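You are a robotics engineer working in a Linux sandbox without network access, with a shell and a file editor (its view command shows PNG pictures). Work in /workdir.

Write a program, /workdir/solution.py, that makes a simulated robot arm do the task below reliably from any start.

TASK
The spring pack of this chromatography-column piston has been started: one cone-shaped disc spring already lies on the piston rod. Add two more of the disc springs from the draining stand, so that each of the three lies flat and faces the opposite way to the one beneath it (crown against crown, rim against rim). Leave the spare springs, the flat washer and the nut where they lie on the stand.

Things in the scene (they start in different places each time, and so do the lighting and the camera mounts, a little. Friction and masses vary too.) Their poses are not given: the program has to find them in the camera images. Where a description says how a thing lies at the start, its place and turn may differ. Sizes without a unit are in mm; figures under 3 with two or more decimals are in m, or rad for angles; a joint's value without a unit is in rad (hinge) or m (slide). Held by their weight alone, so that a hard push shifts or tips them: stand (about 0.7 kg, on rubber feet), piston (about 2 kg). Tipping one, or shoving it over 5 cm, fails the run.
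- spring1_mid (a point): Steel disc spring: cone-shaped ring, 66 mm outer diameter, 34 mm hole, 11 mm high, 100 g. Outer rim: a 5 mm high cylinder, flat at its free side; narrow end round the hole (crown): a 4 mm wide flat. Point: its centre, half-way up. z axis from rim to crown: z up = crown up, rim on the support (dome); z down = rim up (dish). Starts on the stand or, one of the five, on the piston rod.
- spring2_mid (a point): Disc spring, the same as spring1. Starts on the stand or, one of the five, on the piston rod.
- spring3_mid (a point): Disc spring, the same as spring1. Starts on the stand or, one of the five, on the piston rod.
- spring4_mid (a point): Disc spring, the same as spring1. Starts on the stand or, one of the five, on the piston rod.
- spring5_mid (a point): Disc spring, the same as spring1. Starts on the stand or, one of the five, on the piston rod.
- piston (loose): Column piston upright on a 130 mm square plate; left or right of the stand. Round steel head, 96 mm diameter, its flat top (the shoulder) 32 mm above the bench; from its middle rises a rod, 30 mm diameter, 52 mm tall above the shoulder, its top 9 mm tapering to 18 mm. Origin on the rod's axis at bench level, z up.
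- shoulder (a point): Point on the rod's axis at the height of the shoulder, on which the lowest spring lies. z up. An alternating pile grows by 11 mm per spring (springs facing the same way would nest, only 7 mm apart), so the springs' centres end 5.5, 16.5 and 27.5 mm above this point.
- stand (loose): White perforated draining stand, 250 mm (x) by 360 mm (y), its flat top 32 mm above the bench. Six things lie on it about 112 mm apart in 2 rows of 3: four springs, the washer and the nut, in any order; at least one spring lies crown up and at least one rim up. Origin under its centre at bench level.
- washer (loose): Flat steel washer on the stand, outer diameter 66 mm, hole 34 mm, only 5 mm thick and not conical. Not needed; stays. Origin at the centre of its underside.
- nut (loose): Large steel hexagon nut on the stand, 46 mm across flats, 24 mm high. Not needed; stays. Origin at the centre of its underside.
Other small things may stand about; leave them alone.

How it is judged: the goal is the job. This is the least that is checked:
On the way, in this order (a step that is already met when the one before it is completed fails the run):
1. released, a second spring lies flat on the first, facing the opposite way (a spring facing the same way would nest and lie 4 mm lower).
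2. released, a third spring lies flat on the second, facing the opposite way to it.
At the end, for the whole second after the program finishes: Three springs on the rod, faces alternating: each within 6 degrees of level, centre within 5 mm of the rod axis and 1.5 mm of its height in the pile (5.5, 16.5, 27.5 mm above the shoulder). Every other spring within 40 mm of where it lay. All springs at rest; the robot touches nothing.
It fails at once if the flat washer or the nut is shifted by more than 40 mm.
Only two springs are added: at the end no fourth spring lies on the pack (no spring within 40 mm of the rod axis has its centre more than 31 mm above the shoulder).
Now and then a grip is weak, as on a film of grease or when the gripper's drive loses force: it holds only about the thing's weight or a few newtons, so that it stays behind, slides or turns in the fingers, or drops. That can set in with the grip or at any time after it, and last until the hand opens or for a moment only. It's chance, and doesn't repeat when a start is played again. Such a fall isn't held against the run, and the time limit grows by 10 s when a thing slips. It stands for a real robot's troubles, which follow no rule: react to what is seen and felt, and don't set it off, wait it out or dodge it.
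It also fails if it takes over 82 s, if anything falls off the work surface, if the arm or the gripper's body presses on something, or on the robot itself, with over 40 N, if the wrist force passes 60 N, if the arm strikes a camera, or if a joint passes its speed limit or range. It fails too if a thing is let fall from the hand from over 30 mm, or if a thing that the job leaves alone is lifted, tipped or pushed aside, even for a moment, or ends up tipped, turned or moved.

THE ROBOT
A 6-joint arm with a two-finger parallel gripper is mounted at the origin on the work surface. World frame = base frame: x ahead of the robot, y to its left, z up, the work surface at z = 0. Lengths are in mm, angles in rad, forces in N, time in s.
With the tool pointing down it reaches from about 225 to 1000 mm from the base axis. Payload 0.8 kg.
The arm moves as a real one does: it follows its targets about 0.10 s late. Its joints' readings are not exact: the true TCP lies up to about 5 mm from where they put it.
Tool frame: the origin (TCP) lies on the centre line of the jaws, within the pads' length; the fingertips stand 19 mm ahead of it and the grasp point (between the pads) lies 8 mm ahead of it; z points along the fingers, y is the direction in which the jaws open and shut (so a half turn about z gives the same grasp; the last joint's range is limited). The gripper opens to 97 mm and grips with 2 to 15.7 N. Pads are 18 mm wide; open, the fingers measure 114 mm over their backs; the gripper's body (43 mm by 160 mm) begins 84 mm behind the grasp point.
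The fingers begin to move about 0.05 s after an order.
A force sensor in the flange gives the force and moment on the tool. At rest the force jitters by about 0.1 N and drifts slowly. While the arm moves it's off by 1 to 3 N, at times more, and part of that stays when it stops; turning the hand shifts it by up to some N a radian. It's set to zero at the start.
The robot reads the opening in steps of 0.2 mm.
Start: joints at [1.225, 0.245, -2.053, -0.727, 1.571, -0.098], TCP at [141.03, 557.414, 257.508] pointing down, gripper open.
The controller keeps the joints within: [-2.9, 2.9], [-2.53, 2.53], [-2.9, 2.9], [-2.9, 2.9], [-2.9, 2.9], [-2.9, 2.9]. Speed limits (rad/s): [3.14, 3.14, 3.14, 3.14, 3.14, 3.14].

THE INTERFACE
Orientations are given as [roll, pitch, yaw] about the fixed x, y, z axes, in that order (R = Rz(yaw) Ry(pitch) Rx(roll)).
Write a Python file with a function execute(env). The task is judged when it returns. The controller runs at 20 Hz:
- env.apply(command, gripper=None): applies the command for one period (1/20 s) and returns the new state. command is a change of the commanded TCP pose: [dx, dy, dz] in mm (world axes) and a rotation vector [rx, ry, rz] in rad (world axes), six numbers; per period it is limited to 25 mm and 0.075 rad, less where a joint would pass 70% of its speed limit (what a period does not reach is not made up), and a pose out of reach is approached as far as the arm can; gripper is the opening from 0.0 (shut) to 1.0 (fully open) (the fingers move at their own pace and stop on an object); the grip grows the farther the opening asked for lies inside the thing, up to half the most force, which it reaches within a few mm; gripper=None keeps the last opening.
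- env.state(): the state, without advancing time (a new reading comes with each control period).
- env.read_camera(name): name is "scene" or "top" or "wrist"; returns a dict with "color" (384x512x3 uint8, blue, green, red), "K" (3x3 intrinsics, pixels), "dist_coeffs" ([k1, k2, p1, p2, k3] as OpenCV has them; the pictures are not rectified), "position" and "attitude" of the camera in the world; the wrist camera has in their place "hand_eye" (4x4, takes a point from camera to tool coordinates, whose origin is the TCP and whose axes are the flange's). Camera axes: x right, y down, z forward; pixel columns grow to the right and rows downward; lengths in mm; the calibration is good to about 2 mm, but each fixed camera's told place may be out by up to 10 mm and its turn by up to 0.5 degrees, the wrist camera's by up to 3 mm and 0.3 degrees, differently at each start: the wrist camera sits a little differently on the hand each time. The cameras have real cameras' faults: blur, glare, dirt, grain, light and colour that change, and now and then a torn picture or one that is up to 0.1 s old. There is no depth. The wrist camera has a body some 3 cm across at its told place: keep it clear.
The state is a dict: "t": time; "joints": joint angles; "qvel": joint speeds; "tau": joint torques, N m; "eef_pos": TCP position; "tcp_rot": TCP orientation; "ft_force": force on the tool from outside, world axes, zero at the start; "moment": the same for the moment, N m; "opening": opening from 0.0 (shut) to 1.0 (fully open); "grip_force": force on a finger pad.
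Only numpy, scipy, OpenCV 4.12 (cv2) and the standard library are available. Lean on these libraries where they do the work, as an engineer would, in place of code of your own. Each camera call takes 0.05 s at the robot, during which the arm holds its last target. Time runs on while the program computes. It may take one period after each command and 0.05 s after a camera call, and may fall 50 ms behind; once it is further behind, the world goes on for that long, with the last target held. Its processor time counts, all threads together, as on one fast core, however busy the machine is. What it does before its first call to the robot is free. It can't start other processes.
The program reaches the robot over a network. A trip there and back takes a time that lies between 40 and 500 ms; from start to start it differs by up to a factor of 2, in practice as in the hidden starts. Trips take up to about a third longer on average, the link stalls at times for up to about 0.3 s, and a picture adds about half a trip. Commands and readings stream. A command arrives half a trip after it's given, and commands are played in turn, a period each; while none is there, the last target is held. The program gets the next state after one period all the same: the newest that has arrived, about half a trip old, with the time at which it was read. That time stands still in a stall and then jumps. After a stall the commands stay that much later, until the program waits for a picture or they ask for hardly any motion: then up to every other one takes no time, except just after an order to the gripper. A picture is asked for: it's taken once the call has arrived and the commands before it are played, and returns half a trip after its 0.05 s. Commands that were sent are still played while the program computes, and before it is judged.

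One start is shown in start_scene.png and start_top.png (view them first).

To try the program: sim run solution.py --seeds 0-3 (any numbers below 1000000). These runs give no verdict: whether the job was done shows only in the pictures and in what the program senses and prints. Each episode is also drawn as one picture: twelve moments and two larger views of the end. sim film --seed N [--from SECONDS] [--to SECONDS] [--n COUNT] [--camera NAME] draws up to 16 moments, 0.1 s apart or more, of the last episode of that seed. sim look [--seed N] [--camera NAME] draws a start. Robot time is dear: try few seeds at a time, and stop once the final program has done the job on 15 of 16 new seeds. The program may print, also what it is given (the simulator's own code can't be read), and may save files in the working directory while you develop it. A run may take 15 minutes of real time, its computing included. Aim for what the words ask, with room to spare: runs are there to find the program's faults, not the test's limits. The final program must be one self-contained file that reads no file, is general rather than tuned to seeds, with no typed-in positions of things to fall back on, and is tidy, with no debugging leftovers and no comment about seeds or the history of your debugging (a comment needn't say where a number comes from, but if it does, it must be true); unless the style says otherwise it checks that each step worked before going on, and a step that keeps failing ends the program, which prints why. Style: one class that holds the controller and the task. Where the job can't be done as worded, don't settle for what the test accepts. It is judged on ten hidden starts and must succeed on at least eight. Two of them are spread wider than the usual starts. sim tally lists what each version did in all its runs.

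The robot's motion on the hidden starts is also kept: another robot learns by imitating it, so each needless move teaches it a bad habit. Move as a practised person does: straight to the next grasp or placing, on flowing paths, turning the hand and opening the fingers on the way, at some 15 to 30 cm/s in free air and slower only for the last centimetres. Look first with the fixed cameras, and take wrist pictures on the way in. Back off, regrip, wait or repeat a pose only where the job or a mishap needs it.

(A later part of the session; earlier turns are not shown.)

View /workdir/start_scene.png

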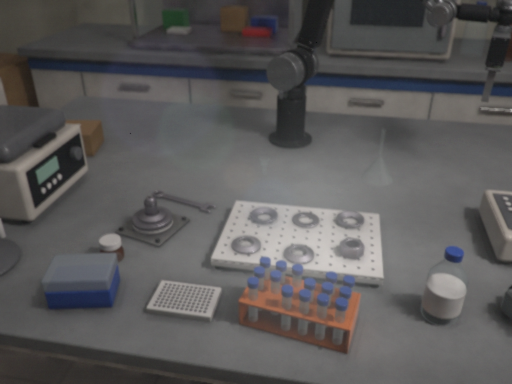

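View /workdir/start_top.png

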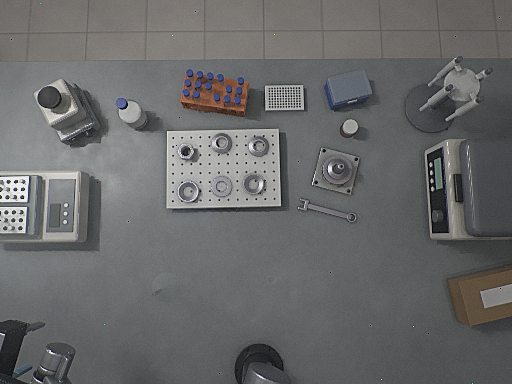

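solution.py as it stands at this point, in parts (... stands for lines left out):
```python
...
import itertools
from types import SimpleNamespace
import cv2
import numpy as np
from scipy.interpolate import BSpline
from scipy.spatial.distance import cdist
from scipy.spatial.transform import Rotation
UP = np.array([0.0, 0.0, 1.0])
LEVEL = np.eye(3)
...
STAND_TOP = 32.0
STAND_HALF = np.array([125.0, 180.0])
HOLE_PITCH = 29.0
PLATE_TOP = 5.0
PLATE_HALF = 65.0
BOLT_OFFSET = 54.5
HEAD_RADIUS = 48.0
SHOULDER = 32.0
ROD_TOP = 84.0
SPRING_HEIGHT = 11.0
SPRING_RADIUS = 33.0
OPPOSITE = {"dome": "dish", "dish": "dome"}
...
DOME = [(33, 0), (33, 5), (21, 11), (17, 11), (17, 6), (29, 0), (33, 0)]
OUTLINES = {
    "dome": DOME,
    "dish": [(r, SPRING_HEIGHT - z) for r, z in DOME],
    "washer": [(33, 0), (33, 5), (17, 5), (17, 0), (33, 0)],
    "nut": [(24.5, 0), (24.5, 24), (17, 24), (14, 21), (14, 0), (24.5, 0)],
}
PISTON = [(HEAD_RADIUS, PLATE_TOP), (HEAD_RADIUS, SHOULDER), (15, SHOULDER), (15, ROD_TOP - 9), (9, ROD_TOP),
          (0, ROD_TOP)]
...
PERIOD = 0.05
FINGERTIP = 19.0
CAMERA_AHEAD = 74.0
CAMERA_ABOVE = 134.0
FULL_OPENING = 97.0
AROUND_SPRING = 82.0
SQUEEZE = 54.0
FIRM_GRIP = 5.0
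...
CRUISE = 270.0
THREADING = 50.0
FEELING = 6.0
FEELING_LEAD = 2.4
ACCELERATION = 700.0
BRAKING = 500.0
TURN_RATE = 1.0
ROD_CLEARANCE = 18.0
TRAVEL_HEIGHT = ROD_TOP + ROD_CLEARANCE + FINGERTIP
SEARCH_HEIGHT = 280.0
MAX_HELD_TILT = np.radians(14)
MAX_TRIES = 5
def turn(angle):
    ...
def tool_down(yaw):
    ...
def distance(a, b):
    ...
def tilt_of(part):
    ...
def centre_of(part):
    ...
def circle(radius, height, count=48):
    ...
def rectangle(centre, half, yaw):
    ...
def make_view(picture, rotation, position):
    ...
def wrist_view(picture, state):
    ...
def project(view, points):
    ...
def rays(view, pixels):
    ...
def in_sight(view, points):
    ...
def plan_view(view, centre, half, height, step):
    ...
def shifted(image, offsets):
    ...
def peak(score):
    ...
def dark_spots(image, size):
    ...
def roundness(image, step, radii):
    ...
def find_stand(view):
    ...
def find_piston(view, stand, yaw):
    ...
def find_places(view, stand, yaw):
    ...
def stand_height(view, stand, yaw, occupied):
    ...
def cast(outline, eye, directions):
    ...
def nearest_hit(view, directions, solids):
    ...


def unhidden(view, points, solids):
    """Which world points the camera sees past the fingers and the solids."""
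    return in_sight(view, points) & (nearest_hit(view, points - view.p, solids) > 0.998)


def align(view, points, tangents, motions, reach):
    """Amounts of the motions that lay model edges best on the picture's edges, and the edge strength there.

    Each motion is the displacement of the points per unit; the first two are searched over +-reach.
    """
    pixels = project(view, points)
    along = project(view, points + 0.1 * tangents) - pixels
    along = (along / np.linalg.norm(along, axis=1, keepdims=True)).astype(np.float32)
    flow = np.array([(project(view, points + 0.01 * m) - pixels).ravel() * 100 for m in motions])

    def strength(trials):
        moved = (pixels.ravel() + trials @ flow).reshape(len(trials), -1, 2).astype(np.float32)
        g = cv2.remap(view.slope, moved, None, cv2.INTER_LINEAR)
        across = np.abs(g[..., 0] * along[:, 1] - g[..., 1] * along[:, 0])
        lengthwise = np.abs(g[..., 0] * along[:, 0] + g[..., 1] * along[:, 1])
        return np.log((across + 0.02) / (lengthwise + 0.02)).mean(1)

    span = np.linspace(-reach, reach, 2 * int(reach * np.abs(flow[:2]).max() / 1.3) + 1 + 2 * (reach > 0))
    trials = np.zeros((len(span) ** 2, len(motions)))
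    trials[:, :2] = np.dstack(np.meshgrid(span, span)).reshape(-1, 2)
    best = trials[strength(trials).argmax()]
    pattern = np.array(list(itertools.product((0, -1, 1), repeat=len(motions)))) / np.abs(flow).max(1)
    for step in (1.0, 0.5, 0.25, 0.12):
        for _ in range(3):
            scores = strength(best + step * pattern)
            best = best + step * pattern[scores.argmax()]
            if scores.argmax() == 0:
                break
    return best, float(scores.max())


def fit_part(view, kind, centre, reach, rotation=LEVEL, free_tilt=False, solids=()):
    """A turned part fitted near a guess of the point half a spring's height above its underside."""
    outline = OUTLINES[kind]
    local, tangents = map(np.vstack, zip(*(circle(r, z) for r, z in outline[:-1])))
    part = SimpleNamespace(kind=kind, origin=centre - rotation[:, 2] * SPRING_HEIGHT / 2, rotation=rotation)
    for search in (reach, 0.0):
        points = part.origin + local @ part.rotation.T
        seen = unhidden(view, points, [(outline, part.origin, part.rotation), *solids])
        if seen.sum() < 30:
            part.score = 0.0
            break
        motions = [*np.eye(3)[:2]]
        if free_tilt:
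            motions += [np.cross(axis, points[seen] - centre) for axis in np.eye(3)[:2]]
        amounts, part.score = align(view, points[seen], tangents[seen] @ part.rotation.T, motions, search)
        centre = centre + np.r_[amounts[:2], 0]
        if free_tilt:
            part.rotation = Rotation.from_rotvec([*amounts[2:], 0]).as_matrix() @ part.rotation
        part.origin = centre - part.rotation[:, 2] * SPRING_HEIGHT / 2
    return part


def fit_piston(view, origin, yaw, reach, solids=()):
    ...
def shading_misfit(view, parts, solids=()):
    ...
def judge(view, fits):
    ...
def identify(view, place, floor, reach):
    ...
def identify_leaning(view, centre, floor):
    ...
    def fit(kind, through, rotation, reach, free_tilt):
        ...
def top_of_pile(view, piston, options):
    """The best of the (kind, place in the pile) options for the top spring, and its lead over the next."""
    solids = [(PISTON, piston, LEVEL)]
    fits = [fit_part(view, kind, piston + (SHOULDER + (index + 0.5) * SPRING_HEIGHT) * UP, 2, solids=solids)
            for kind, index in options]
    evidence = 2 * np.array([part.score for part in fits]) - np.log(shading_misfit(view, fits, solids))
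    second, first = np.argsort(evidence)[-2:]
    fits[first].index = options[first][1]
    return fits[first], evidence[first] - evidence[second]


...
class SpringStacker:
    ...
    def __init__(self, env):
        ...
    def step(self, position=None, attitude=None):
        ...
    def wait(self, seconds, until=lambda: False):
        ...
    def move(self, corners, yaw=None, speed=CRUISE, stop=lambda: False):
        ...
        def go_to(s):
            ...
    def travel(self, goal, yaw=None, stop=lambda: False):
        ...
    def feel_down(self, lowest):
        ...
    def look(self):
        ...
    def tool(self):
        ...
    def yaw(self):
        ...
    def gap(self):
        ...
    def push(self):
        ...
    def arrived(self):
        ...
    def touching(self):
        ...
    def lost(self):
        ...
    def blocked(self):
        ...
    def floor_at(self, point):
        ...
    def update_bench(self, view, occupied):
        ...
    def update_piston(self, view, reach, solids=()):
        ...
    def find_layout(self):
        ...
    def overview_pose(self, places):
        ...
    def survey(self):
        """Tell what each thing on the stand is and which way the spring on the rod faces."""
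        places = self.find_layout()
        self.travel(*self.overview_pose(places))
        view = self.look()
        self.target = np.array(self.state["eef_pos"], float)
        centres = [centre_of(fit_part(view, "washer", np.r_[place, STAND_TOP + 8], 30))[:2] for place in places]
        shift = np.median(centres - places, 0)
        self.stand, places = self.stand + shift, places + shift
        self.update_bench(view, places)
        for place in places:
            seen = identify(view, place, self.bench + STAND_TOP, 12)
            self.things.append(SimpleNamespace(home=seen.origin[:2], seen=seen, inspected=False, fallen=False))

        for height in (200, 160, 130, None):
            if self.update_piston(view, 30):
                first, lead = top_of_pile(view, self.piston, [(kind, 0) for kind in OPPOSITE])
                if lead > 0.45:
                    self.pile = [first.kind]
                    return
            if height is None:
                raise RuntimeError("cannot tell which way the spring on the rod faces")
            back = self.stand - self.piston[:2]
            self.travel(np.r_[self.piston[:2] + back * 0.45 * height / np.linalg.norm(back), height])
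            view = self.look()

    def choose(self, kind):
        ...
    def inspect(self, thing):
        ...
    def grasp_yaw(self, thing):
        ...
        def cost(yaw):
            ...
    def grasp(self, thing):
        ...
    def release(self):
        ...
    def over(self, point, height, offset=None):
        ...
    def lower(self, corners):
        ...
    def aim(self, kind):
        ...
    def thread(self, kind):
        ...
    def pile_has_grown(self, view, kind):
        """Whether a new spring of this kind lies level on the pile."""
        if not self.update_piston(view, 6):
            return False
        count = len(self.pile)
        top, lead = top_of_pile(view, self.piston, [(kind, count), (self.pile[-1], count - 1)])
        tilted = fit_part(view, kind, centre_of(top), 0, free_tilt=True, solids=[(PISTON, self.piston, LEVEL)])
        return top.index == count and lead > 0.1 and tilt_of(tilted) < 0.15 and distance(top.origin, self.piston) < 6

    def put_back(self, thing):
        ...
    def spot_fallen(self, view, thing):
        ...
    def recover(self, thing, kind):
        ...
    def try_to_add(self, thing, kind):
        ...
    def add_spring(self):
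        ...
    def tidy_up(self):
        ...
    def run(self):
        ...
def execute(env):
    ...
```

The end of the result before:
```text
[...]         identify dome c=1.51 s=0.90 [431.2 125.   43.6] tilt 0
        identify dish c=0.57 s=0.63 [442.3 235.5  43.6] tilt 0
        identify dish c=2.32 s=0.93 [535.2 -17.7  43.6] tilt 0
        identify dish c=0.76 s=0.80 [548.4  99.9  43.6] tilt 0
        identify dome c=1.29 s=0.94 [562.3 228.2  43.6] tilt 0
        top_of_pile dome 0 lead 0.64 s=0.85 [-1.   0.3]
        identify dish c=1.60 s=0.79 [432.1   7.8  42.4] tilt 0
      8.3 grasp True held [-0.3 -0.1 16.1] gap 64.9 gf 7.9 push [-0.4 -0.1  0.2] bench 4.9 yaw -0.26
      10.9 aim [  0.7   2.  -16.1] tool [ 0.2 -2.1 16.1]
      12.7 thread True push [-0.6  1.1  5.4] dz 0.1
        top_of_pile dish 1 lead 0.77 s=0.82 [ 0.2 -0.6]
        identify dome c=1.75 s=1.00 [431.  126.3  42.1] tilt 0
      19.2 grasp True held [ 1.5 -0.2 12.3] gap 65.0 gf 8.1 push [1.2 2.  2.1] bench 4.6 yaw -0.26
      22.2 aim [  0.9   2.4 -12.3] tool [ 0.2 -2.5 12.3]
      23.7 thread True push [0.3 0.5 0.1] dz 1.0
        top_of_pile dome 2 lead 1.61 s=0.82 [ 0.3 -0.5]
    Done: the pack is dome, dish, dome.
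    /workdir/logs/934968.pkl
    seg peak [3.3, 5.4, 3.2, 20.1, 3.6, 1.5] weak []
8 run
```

```bash
cd /workdir; cat > u.py <<'E'
import pickle,glob,time,sys
from solution import *
np.set_printoptions(precision=2,suppress=True,linewidth=200)
def LD(n): return pickle.load(open('logs/%s.pkl'%n,'rb'))
def V(L,k): return wrist_view(L['pics'][k][1],L['pics'][k][3])
E
python3 -c "
from u import *
P=lambda n,k: LD(n)['pics'][k][1]['color']
ims=[P(911952,1),P(346959,1),P(346959,0),P(911952,4),P(725884,7),P(681889,4),P(695885,4),P(346959,8),P(681889,3)]
cv2.imwrite('m.png',cv2.resize(np.vstack([np.hstack(ims[i:i+3]) for i in (0,3,6)]),None,fx=1.25,fy=1.25))
L=LD(346959); c=L['pics'][0][1]; v=make_view(c,Rotation.from_euler('xyz',c['attitude']).as_matrix(),c['position']); s=find_stand(v); p=find_piston(v,*s[1:]); print(s,p)
v=V(L,1); print(fit_piston(v,np.r_[p[1],0],p[2],30)); print(fit_piston(V(L,2),np.r_[p[1],0],p[2],30))
"
```

View /workdir/m.png

```text
(np.float32(1.0248849), array([ 468., -256.]), np.float64(-0.06981317007977318)) (np.float32(1.0892745), array([518. ,  81.5]), np.float64(1.0471975511965976))
(array([507.18,  68.97,   2.56]), np.float64(1.0818484478704462), 1.4418461322784424)
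(array([507.16,  69.49,   4.56]), np.float64(1.0819872148900185), 1.4597665071487427)
```

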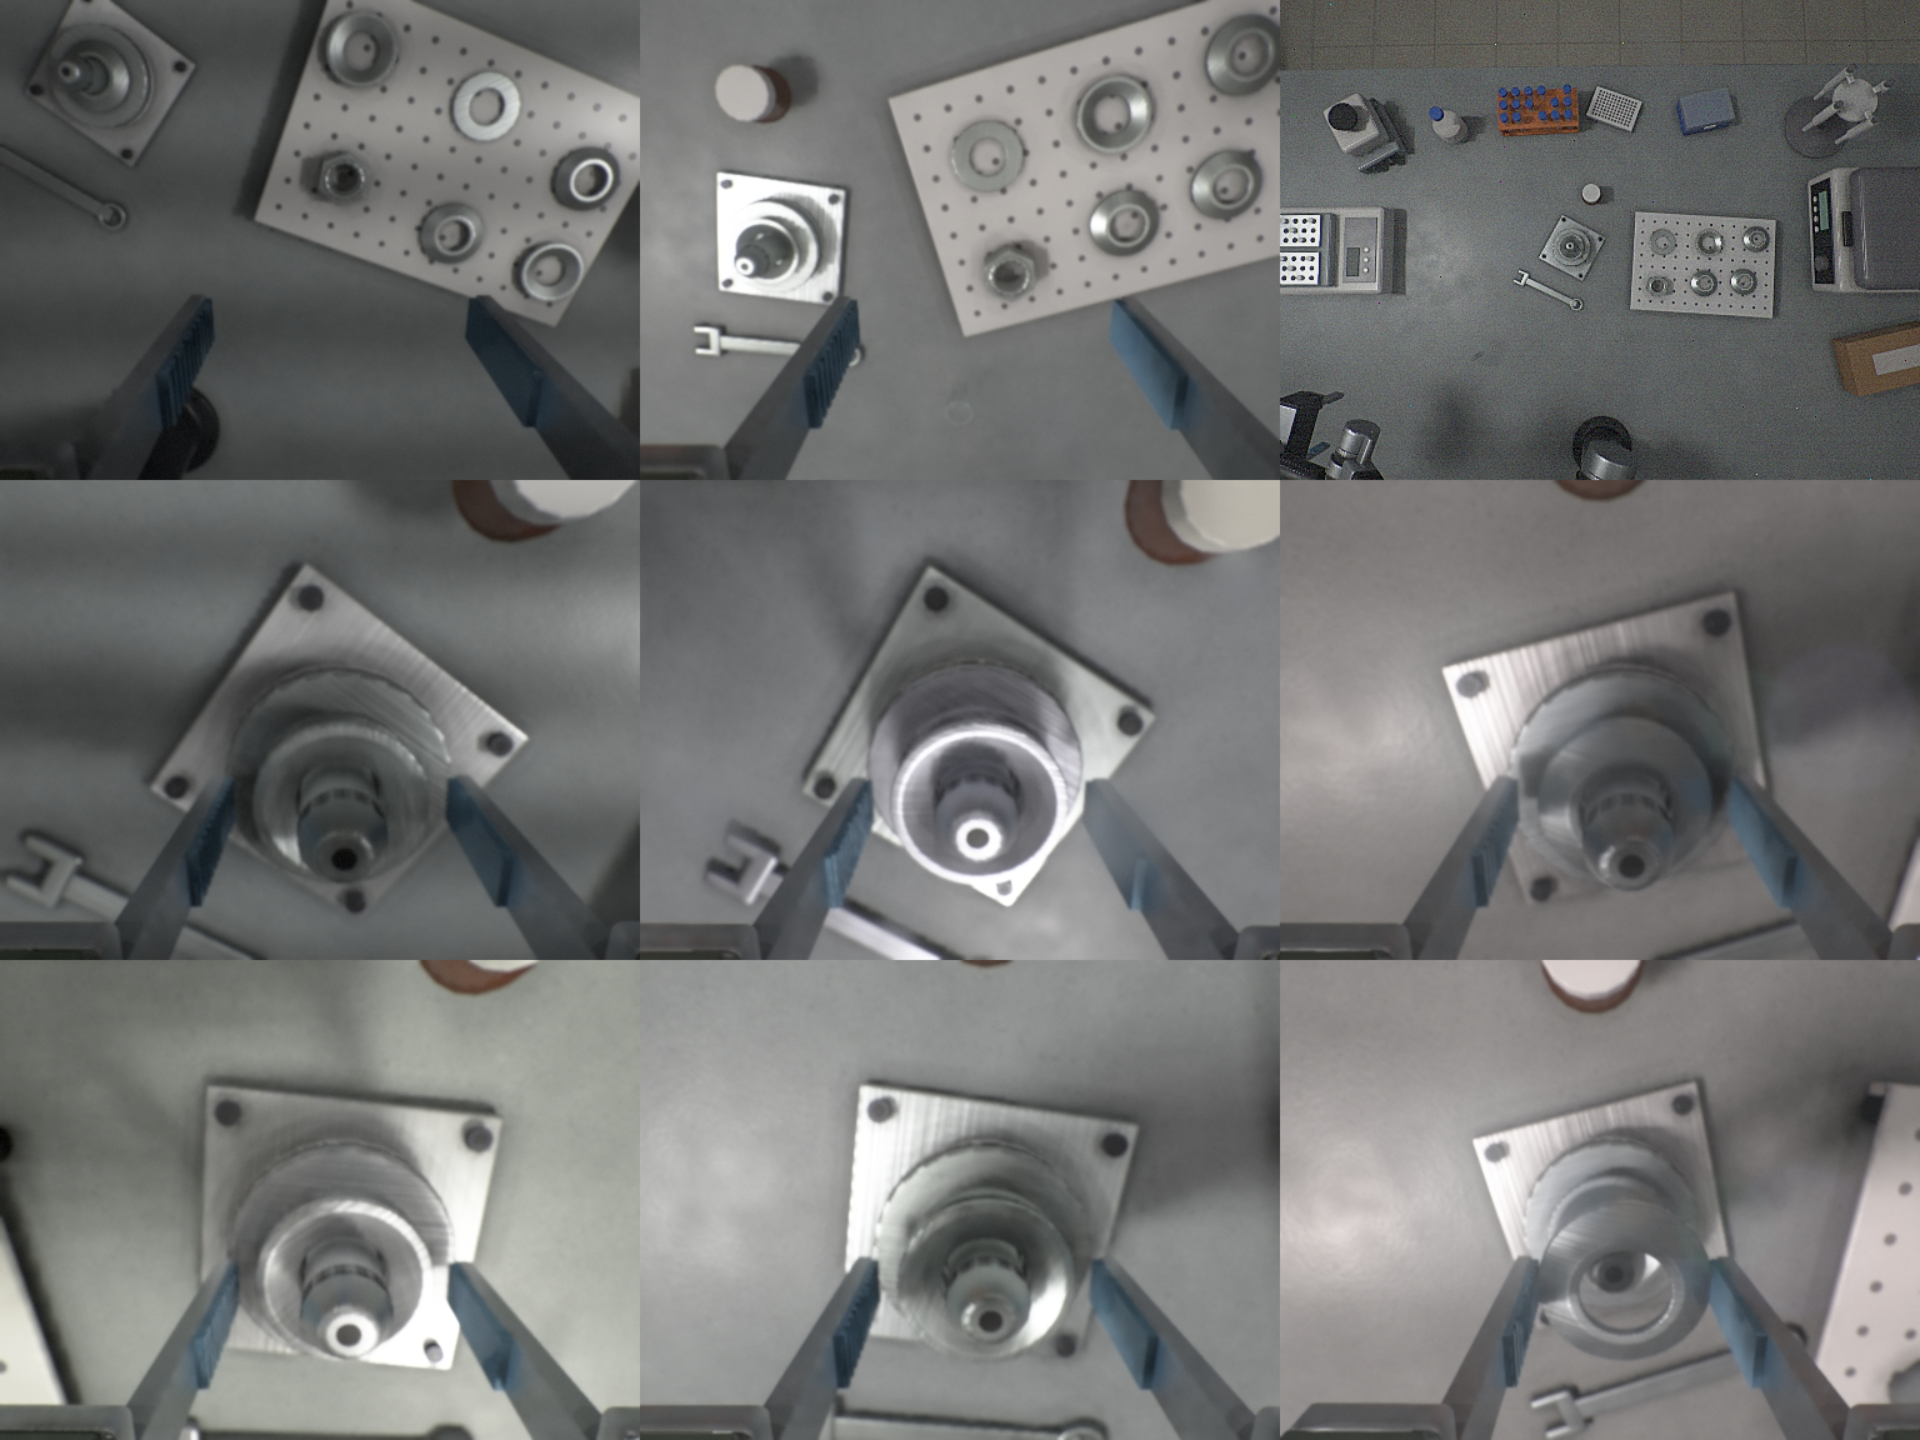

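```bash
cd /workdir; cat > ed.py <<'E'
s=open('solution.py').read()
def rep(a,b):
    global s
    assert s.count(a)==1,(s.count(a),a)
    s=s.replace(a,b)
def between(a,b,new):
    global s
    i=s.index(a); j=s.index(b,i); s=s[:i]+new+s[j:]
def save(): open('solution.py','w').write(s)
E
python3 - <<'E'
from ed import *
rep("def align(view, points, tangents, motions, reach):","def align(view, points, tangents, motions, reach, tether=np.inf):")
rep("the first two are searched over +-reach.\n","the first two are searched over +-reach\n    and together stay within the tether.\n")
rep("        return np.log((across + 0.02) / (lengthwise + 0.02)).mean(1)\n","        allowed = np.hypot(trials[:, 0], trials[:, 1]) <= tether\n        return np.where(allowed, np.log((across + 0.02) / (lengthwise + 0.02)).mean(1), -np.inf)\n")
rep("free_tilt=False, solids=()):","free_tilt=False, solids=(), tether=np.inf):")
rep("""        amounts, part.score = align(view, points[seen], tangents[seen] @ part.rotation.T, motions, search)
""","""        amounts, part.score = align(view, points[seen], tangents[seen] @ part.rotation.T, motions, search, tether)
        tether = max(tether - np.hypot(*amounts[:2]), 0.0)
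""")
rep("* UP, 2, solids=solids)\n","* UP, 3, solids=solids, tether=3)\n")
save()
E
cat > t8.py <<'E'
from u import *
for f in sorted(glob.glob('logs/??????.pkl')):
    L=pickle.load(open(f,'rb')); n=len(L['pics'])
    c=L['pics'][0][1]; v=make_view(c,Rotation.from_euler('xyz',c['attitude']).as_matrix(),c['position']); s=find_stand(v); p=find_piston(v,*s[1:])
    v=V(L,1); o,a,sc=fit_piston(v,np.r_[p[1],0],p[2],30); t,lead=top_of_pile(v,o,[('dome',0),('dish',0)]); k=t.kind; K=[k,OPPOSITE[k],k,OPPOSITE[k]]
    out=[f,k,'%.2f'%lead]
    for cnt,i in ((1,n-4),(2,n-1)):
        v=V(L,i); o,a,sc=fit_piston(v,o,a,6)
        t,l=top_of_pile(v,o,[(K[cnt],cnt),(K[cnt-1],cnt-1)]); tt=fit_part(v,t.kind,centre_of(t),0,free_tilt=True,solids=[(PISTON,o,LEVEL)])
        out.append('| pos %.2f tilt %.1f'%(l*(1 if t.index==cnt else -1),np.degrees(tilt_of(tt))))
        t,l=top_of_pile(v,o,[(K[cnt],cnt),(K[cnt+1],cnt+1)]); out.append('neg %.2f'%(l*(1 if t.index==cnt else -1)))
    print(*out)
E
OMP_NUM_THREADS=1 python3 t8.py
```

```text
logs/202886.pkl dome 1.51 | pos 0.98 tilt 4.3 neg 1.10 | pos 0.97 tilt 1.9 neg 1.59
logs/210958.pkl dish 1.35 | pos 1.06 tilt 4.9 neg 1.77 | pos 0.61 tilt 2.8 neg 0.73
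logs/346959.pkl dish 0.94 | pos 0.60 tilt 1.3 neg 1.37 | pos 0.43 tilt 2.3 neg 1.07
logs/681889.pkl dish 0.96 | pos 0.37 tilt 3.6 neg 1.02 | pos 0.63 tilt 4.6 neg 0.88
logs/695885.pkl dome 0.94 | pos 0.43 tilt 4.5 neg 0.96 | pos 1.57 tilt 1.7 neg 1.55
logs/725884.pkl dish 1.06 | pos 1.85 tilt 3.2 neg 1.92 | pos 0.80 tilt 3.7 neg 1.19
logs/911952.pkl dome 1.49 | pos 0.31 tilt 1.6 neg 0.73 | pos 1.11 tilt 2.3 neg 1.44
logs/934968.pkl dome 0.64 | pos 0.78 tilt 1.8 neg 0.95 | pos 1.59 tilt 1.0 neg 1.47
```

```bash
cd /workdir; python3 - <<'E'
from ed import *
rep("tilt_of(tilted) < 0.15 and distance(top.origin, self.piston) < 6","tilt_of(tilted) < 0.18")
rep("""inspected=False, fallen=False))
""","""inspected=False, fallen=False))
        # The two things least like a spring are the washer and the nut.
        for thing in sorted(self.things, key=lambda t: t.seen.certainty)[:2]:
            thing.seen.certainty = min(thing.seen.certainty, 0.5)
""")
save()
E
cat > fault.py <<'E'

_f = dict(n=0, lifted=None, done=False, z=0, closed=False)
def FAULT(env, log, g):
    # opens the fingers briefly at the AT-th step after the lift of grip number WHICH began
    if g < 0.6 and not _f['closed']: _f['n'] += 1; _f['z'] = 0; _f['lifted'] = None
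    _f['closed'] = g < 0.6
    if _f['closed'] and _f['n'] == WHICH and log:
        _f['z'] += log[-1][0][2]
        if _f['lifted'] is None and _f['z'] > 0.1: _f['lifted'] = len(log)
        if _f['lifted'] is not None and AT <= len(log) - _f['lifted'] < AT + 4:
            if len(log) - _f['lifted'] == AT: print('INJECT', env.state()['t'])
            return 0.74
    return g
E
run(){ (cat solution.py; echo "WHICH=$2; AT=$3"; cat fault.py harness.py) > devf.py; echo "== which $2 at $3"; sim run devf.py --seeds $1 | grep -v -e fit_piston -e 'seg peak' | awk '/INJECT/{p=1} p||/^seed|peaks/'; }
declare -f run > fn.sh
run 8 1 1; run 9 1 17; run 10 2 22; run 11 1 28
```

```text
== which 1 at 1
seed 8: ran (31.99 s, 1.95 s of it while the program computed)
  peaks (forces smoothed over 0.04 s; joint_speed as a share of its limit): {'wrist_N': 17.41, 'joint_speed': 0.24}
    INJECT 9.8417
      10.5 thread False push [-0.9  1.   0.7] dz -15.1
    The spring slipped at 10.5 s.
        identify_leaning dome c=1.62 s=1.33 [521.3  47.6  44.2] tilt 3
        identify_leaning dome c=1.57 s=1.33 [521.3  47.3  44.3] tilt 3
      15.9 grasp True held [ 0.5 -0.3 10.1] gap 65.0 gf 9.6 push [ 1.7 -3.7  7.7] bench 4.4 yaw 0.44
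      18.5 aim [  0.6   1.1 -10.1] tool [ 1.  -0.7 10.1]
      20.1 thread True push [-1.9  0.6  8.8] dz 2.5
        top_of_pile dome 1 lead 1.71 s=1.17 [ 0.6 -1.8]
        identify dish c=1.54 s=1.05 [615.1 138.   41.8] tilt 0
      24.9 grasp True held [-0.4 -0.  15.8] gap 65.4 gf 7.9 push [0.5 0.7 1. ] bench 4.3 yaw 0.44
      27.7 aim [ -1.4  -0.1 -15.8] tool [-1.3 -0.5 15.8]
      29.1 thread True push [ 0.1  0.  -0.4] dz 1.1
        top_of_pile dish 2 lead 0.78 s=0.99 [ 1.1 -0.9]
    Done: the pack is dish, dome, dish.
    /workdir/logs/725145.pkl
seed 8 drawn, picture: /workdir/pics/film_22_8.png
1 run
== which 1 at 17
seed 9: ran (37.7 s, 3.42 s of it while the program computed)
  peaks (forces smoothed over 0.04 s; joint_speed as a share of its limit): {'wrist_N': 37.06, 'joint_speed': 0.29}
    INJECT 9.925
      10.5 thread False push [-0.3 -0.6 -0.3] dz -1.2
    The spring slipped at 10.5 s.
        top_of_pile dish 0 lead 1.01 s=0.88 [0.4 0.1]
        identify_leaning dome c=1.36 s=1.43 [611.7  93.1  11.9] tilt 6
        identify_leaning dome c=1.23 s=1.31 [609.9  94.4   9.8] tilt 3
      17.1 grasp False held None gap 61.2 gf 12.4 push [-3.7  1.6 16.5] bench 2.9 yaw 1.31
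    The grasp failed.
        identify_leaning dome c=1.42 s=1.29 [612.6  92.6   9.6] tilt 1
      20.5 grasp False held None gap 61.8 gf 7.3 push [-0.1  0.5  5.6] bench 3.9 yaw 1.40
    The grasp failed.
        identify_leaning dome c=1.40 s=1.24 [617.   92.4  10.9] tilt 3
      23.9 grasp False held None gap 61.0 gf 9.3 push [-1.   1.1  9.7] bench 4.2 yaw 1.40
    The grasp failed.
        identify_leaning dome c=1.42 s=1.23 [623.   92.1  10.6] tilt 2
      27.1 grasp False held None gap 60.6 gf 8.8 push [-0.7  2.1  8.3] bench 3.9 yaw 1.40
    The grasp failed.
        identify_leaning dome c=1.58 s=1.24 [630.9  91.    9.6] tilt 1
      30.4 grasp True held [-0.6 -1.4 20.4] gap 64.7 gf 5.3 push [-5.   2.4  9.9] bench 3.7 yaw 1.40
      31.0 thread False push [-0.   0.2 -0.5] dz -35.8
    The spring slipped at 31.0 s.
        identify_leaning dome c=1.73 s=1.25 [641.7  90.8  10.7] tilt 1
        identify_leaning dome c=1.66 s=1.28 [640.5  90.6  10.2] tilt 3
      35.2 grasp False held None gap 59.7 gf 10.9 push [-1.2  3.  11.8] bench 3.1 yaw 1.40
    The grasp failed.
    Stopped: spring 2 of the pack could not be placed.
    /workdir/logs/681246.pkl
seed 9 drawn, picture: /workdir/pics/film_23_9.png
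1 run
== which 2 at 22
seed 10: ran (32.35 s, 2.38 s of it while the program computed)
  peaks (forces smoothed over 0.04 s; joint_speed as a share of its limit): {'wrist_N': 24.77, 'joint_speed': 0.26}
    INJECT 18.8917
      19.5 thread False push [0.3 0.4 2.5] dz -1.5
    The spring slipped at 19.5 s.
        top_of_pile dish 1 lead 1.79 s=1.21 [ 0.7 -1.6]
        identify_leaning dome c=1.91 s=1.57 [529.3 -61.   10.1] tilt 5
        identify_leaning dome c=1.86 s=1.48 [528.6 -62.8   8.9] tilt 4
      26.1 grasp True held [ 0.2  0.4 13.6] gap 65.2 gf 8.7 push [ 1.3 -0.3  4. ] bench 1.4 yaw 1.05
      28.1 aim [ -1.    1.5 -13.6] tool [ 0.7 -1.6 13.6]
      29.5 thread True push [-0.6  0.5  8.4] dz 3.9
        top_of_pile dome 2 lead 1.46 s=1.00 [ 1.  -0.9]
    Done: the pack is dome, dish, dome.
    /workdir/logs/202358.pkl
seed 10 drawn, picture: /workdir/pics/film_24_10.png
1 run
== which 1 at 28
seed 11: ran (41.78 s, 3.73 s of it while the program computed)
  peaks (forces smoothed over 0.04 s; joint_speed as a share of its limit): {'wrist_N': 9.4, 'joint_speed': 0.25}
    INJECT 9.525
      10.3 aim None tool None
      10.3 thread False push [0. 0. 0.] dz 0.2
    The spring slipped at 10.3 s.
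        top_of_pile dome 0 lead 1.45 s=1.14 [-0.2 -0.8]
        identify_leaning dish c=0.93 s=0.94 [ 630.9 -100.     8.7] tilt 5
        identify_leaning dish c=0.89 s=0.77 [633.5 -99.6   8.4] tilt 11
        identify_leaning dish c=0.89 s=0.77 [634.  -99.5  10. ] tilt 11
        identify dish c=1.27 s=1.05 [562.5 222.3  40. ] tilt 0
      17.9 grasp True held [-0.4 -0.  16. ] gap 64.9 gf 7.8 push [0.7 0.1 1.1] bench 2.5 yaw 0.52
      21.0 aim [  0.1  -1.9 -16. ] tool [-0.8  1.7 16. ]
      22.6 thread True push [ 1.  -0.6 -0.6] dz 1.1
        top_of_pile dish 1 lead 0.44 s=0.82 [ 0.1 -0.3]
        identify dome c=1.55 s=1.32 [653.2  -2.3  39.5] tilt 0
      27.4 grasp True held [ 0.6 -1.6 15.6] gap 65.2 gf 8.8 push [ 3.6 -1.   6.2] bench 2.0 yaw 0.61
      29.6 aim [  0.9  -0.8 -15.6] tool [ 0.2  1.2 15.6]
      31.0 thread True push [-0.1 -0.1  0.5] dz 0.7
        top_of_pile dome 2 lead 2.21 s=1.12 [1.  0.3]
        identify_leaning dish c=0.89 s=0.77 [633.7 -99.6   9.3] tilt 10
        identify_leaning dish c=0.92 s=0.76 [633.7 -99.8   9.2] tilt 12
        identify_leaning dish c=0.90 s=0.76 [634.1 -99.6  10. ] tilt 9
        identify_leaning dish c=0.87 s=0.76 [634.3 -99.4  10.2] tilt 14
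        identify_leaning dish c=0.92 s=0.76 [635.3 -98.2  14.1] tilt 14
        identify_leaning dish c=0.92 s=0.77 [634.2 -99.6  10.1] tilt 10
        identify_leaning dish c=0.91 s=0.77 [633.8 -99.7   9.7] tilt 10
        identify_leaning dish c=0.89 s=0.78 [ 633.9 -100.     9.2] tilt 11
        identify_leaning dish c=0.87 s=0.77 [634.2 -99.4  10. ] tilt 15
        identify_leaning dish c=0.91 s=0.77 [633.9 -99.8   9.1] tilt 11
    Stopped: a fallen spring could not be brought back to the stand.
    /workdir/logs/695482.pkl
seed 11 drawn, picture: /workdir/pics/film_25_11.png
1 run
```

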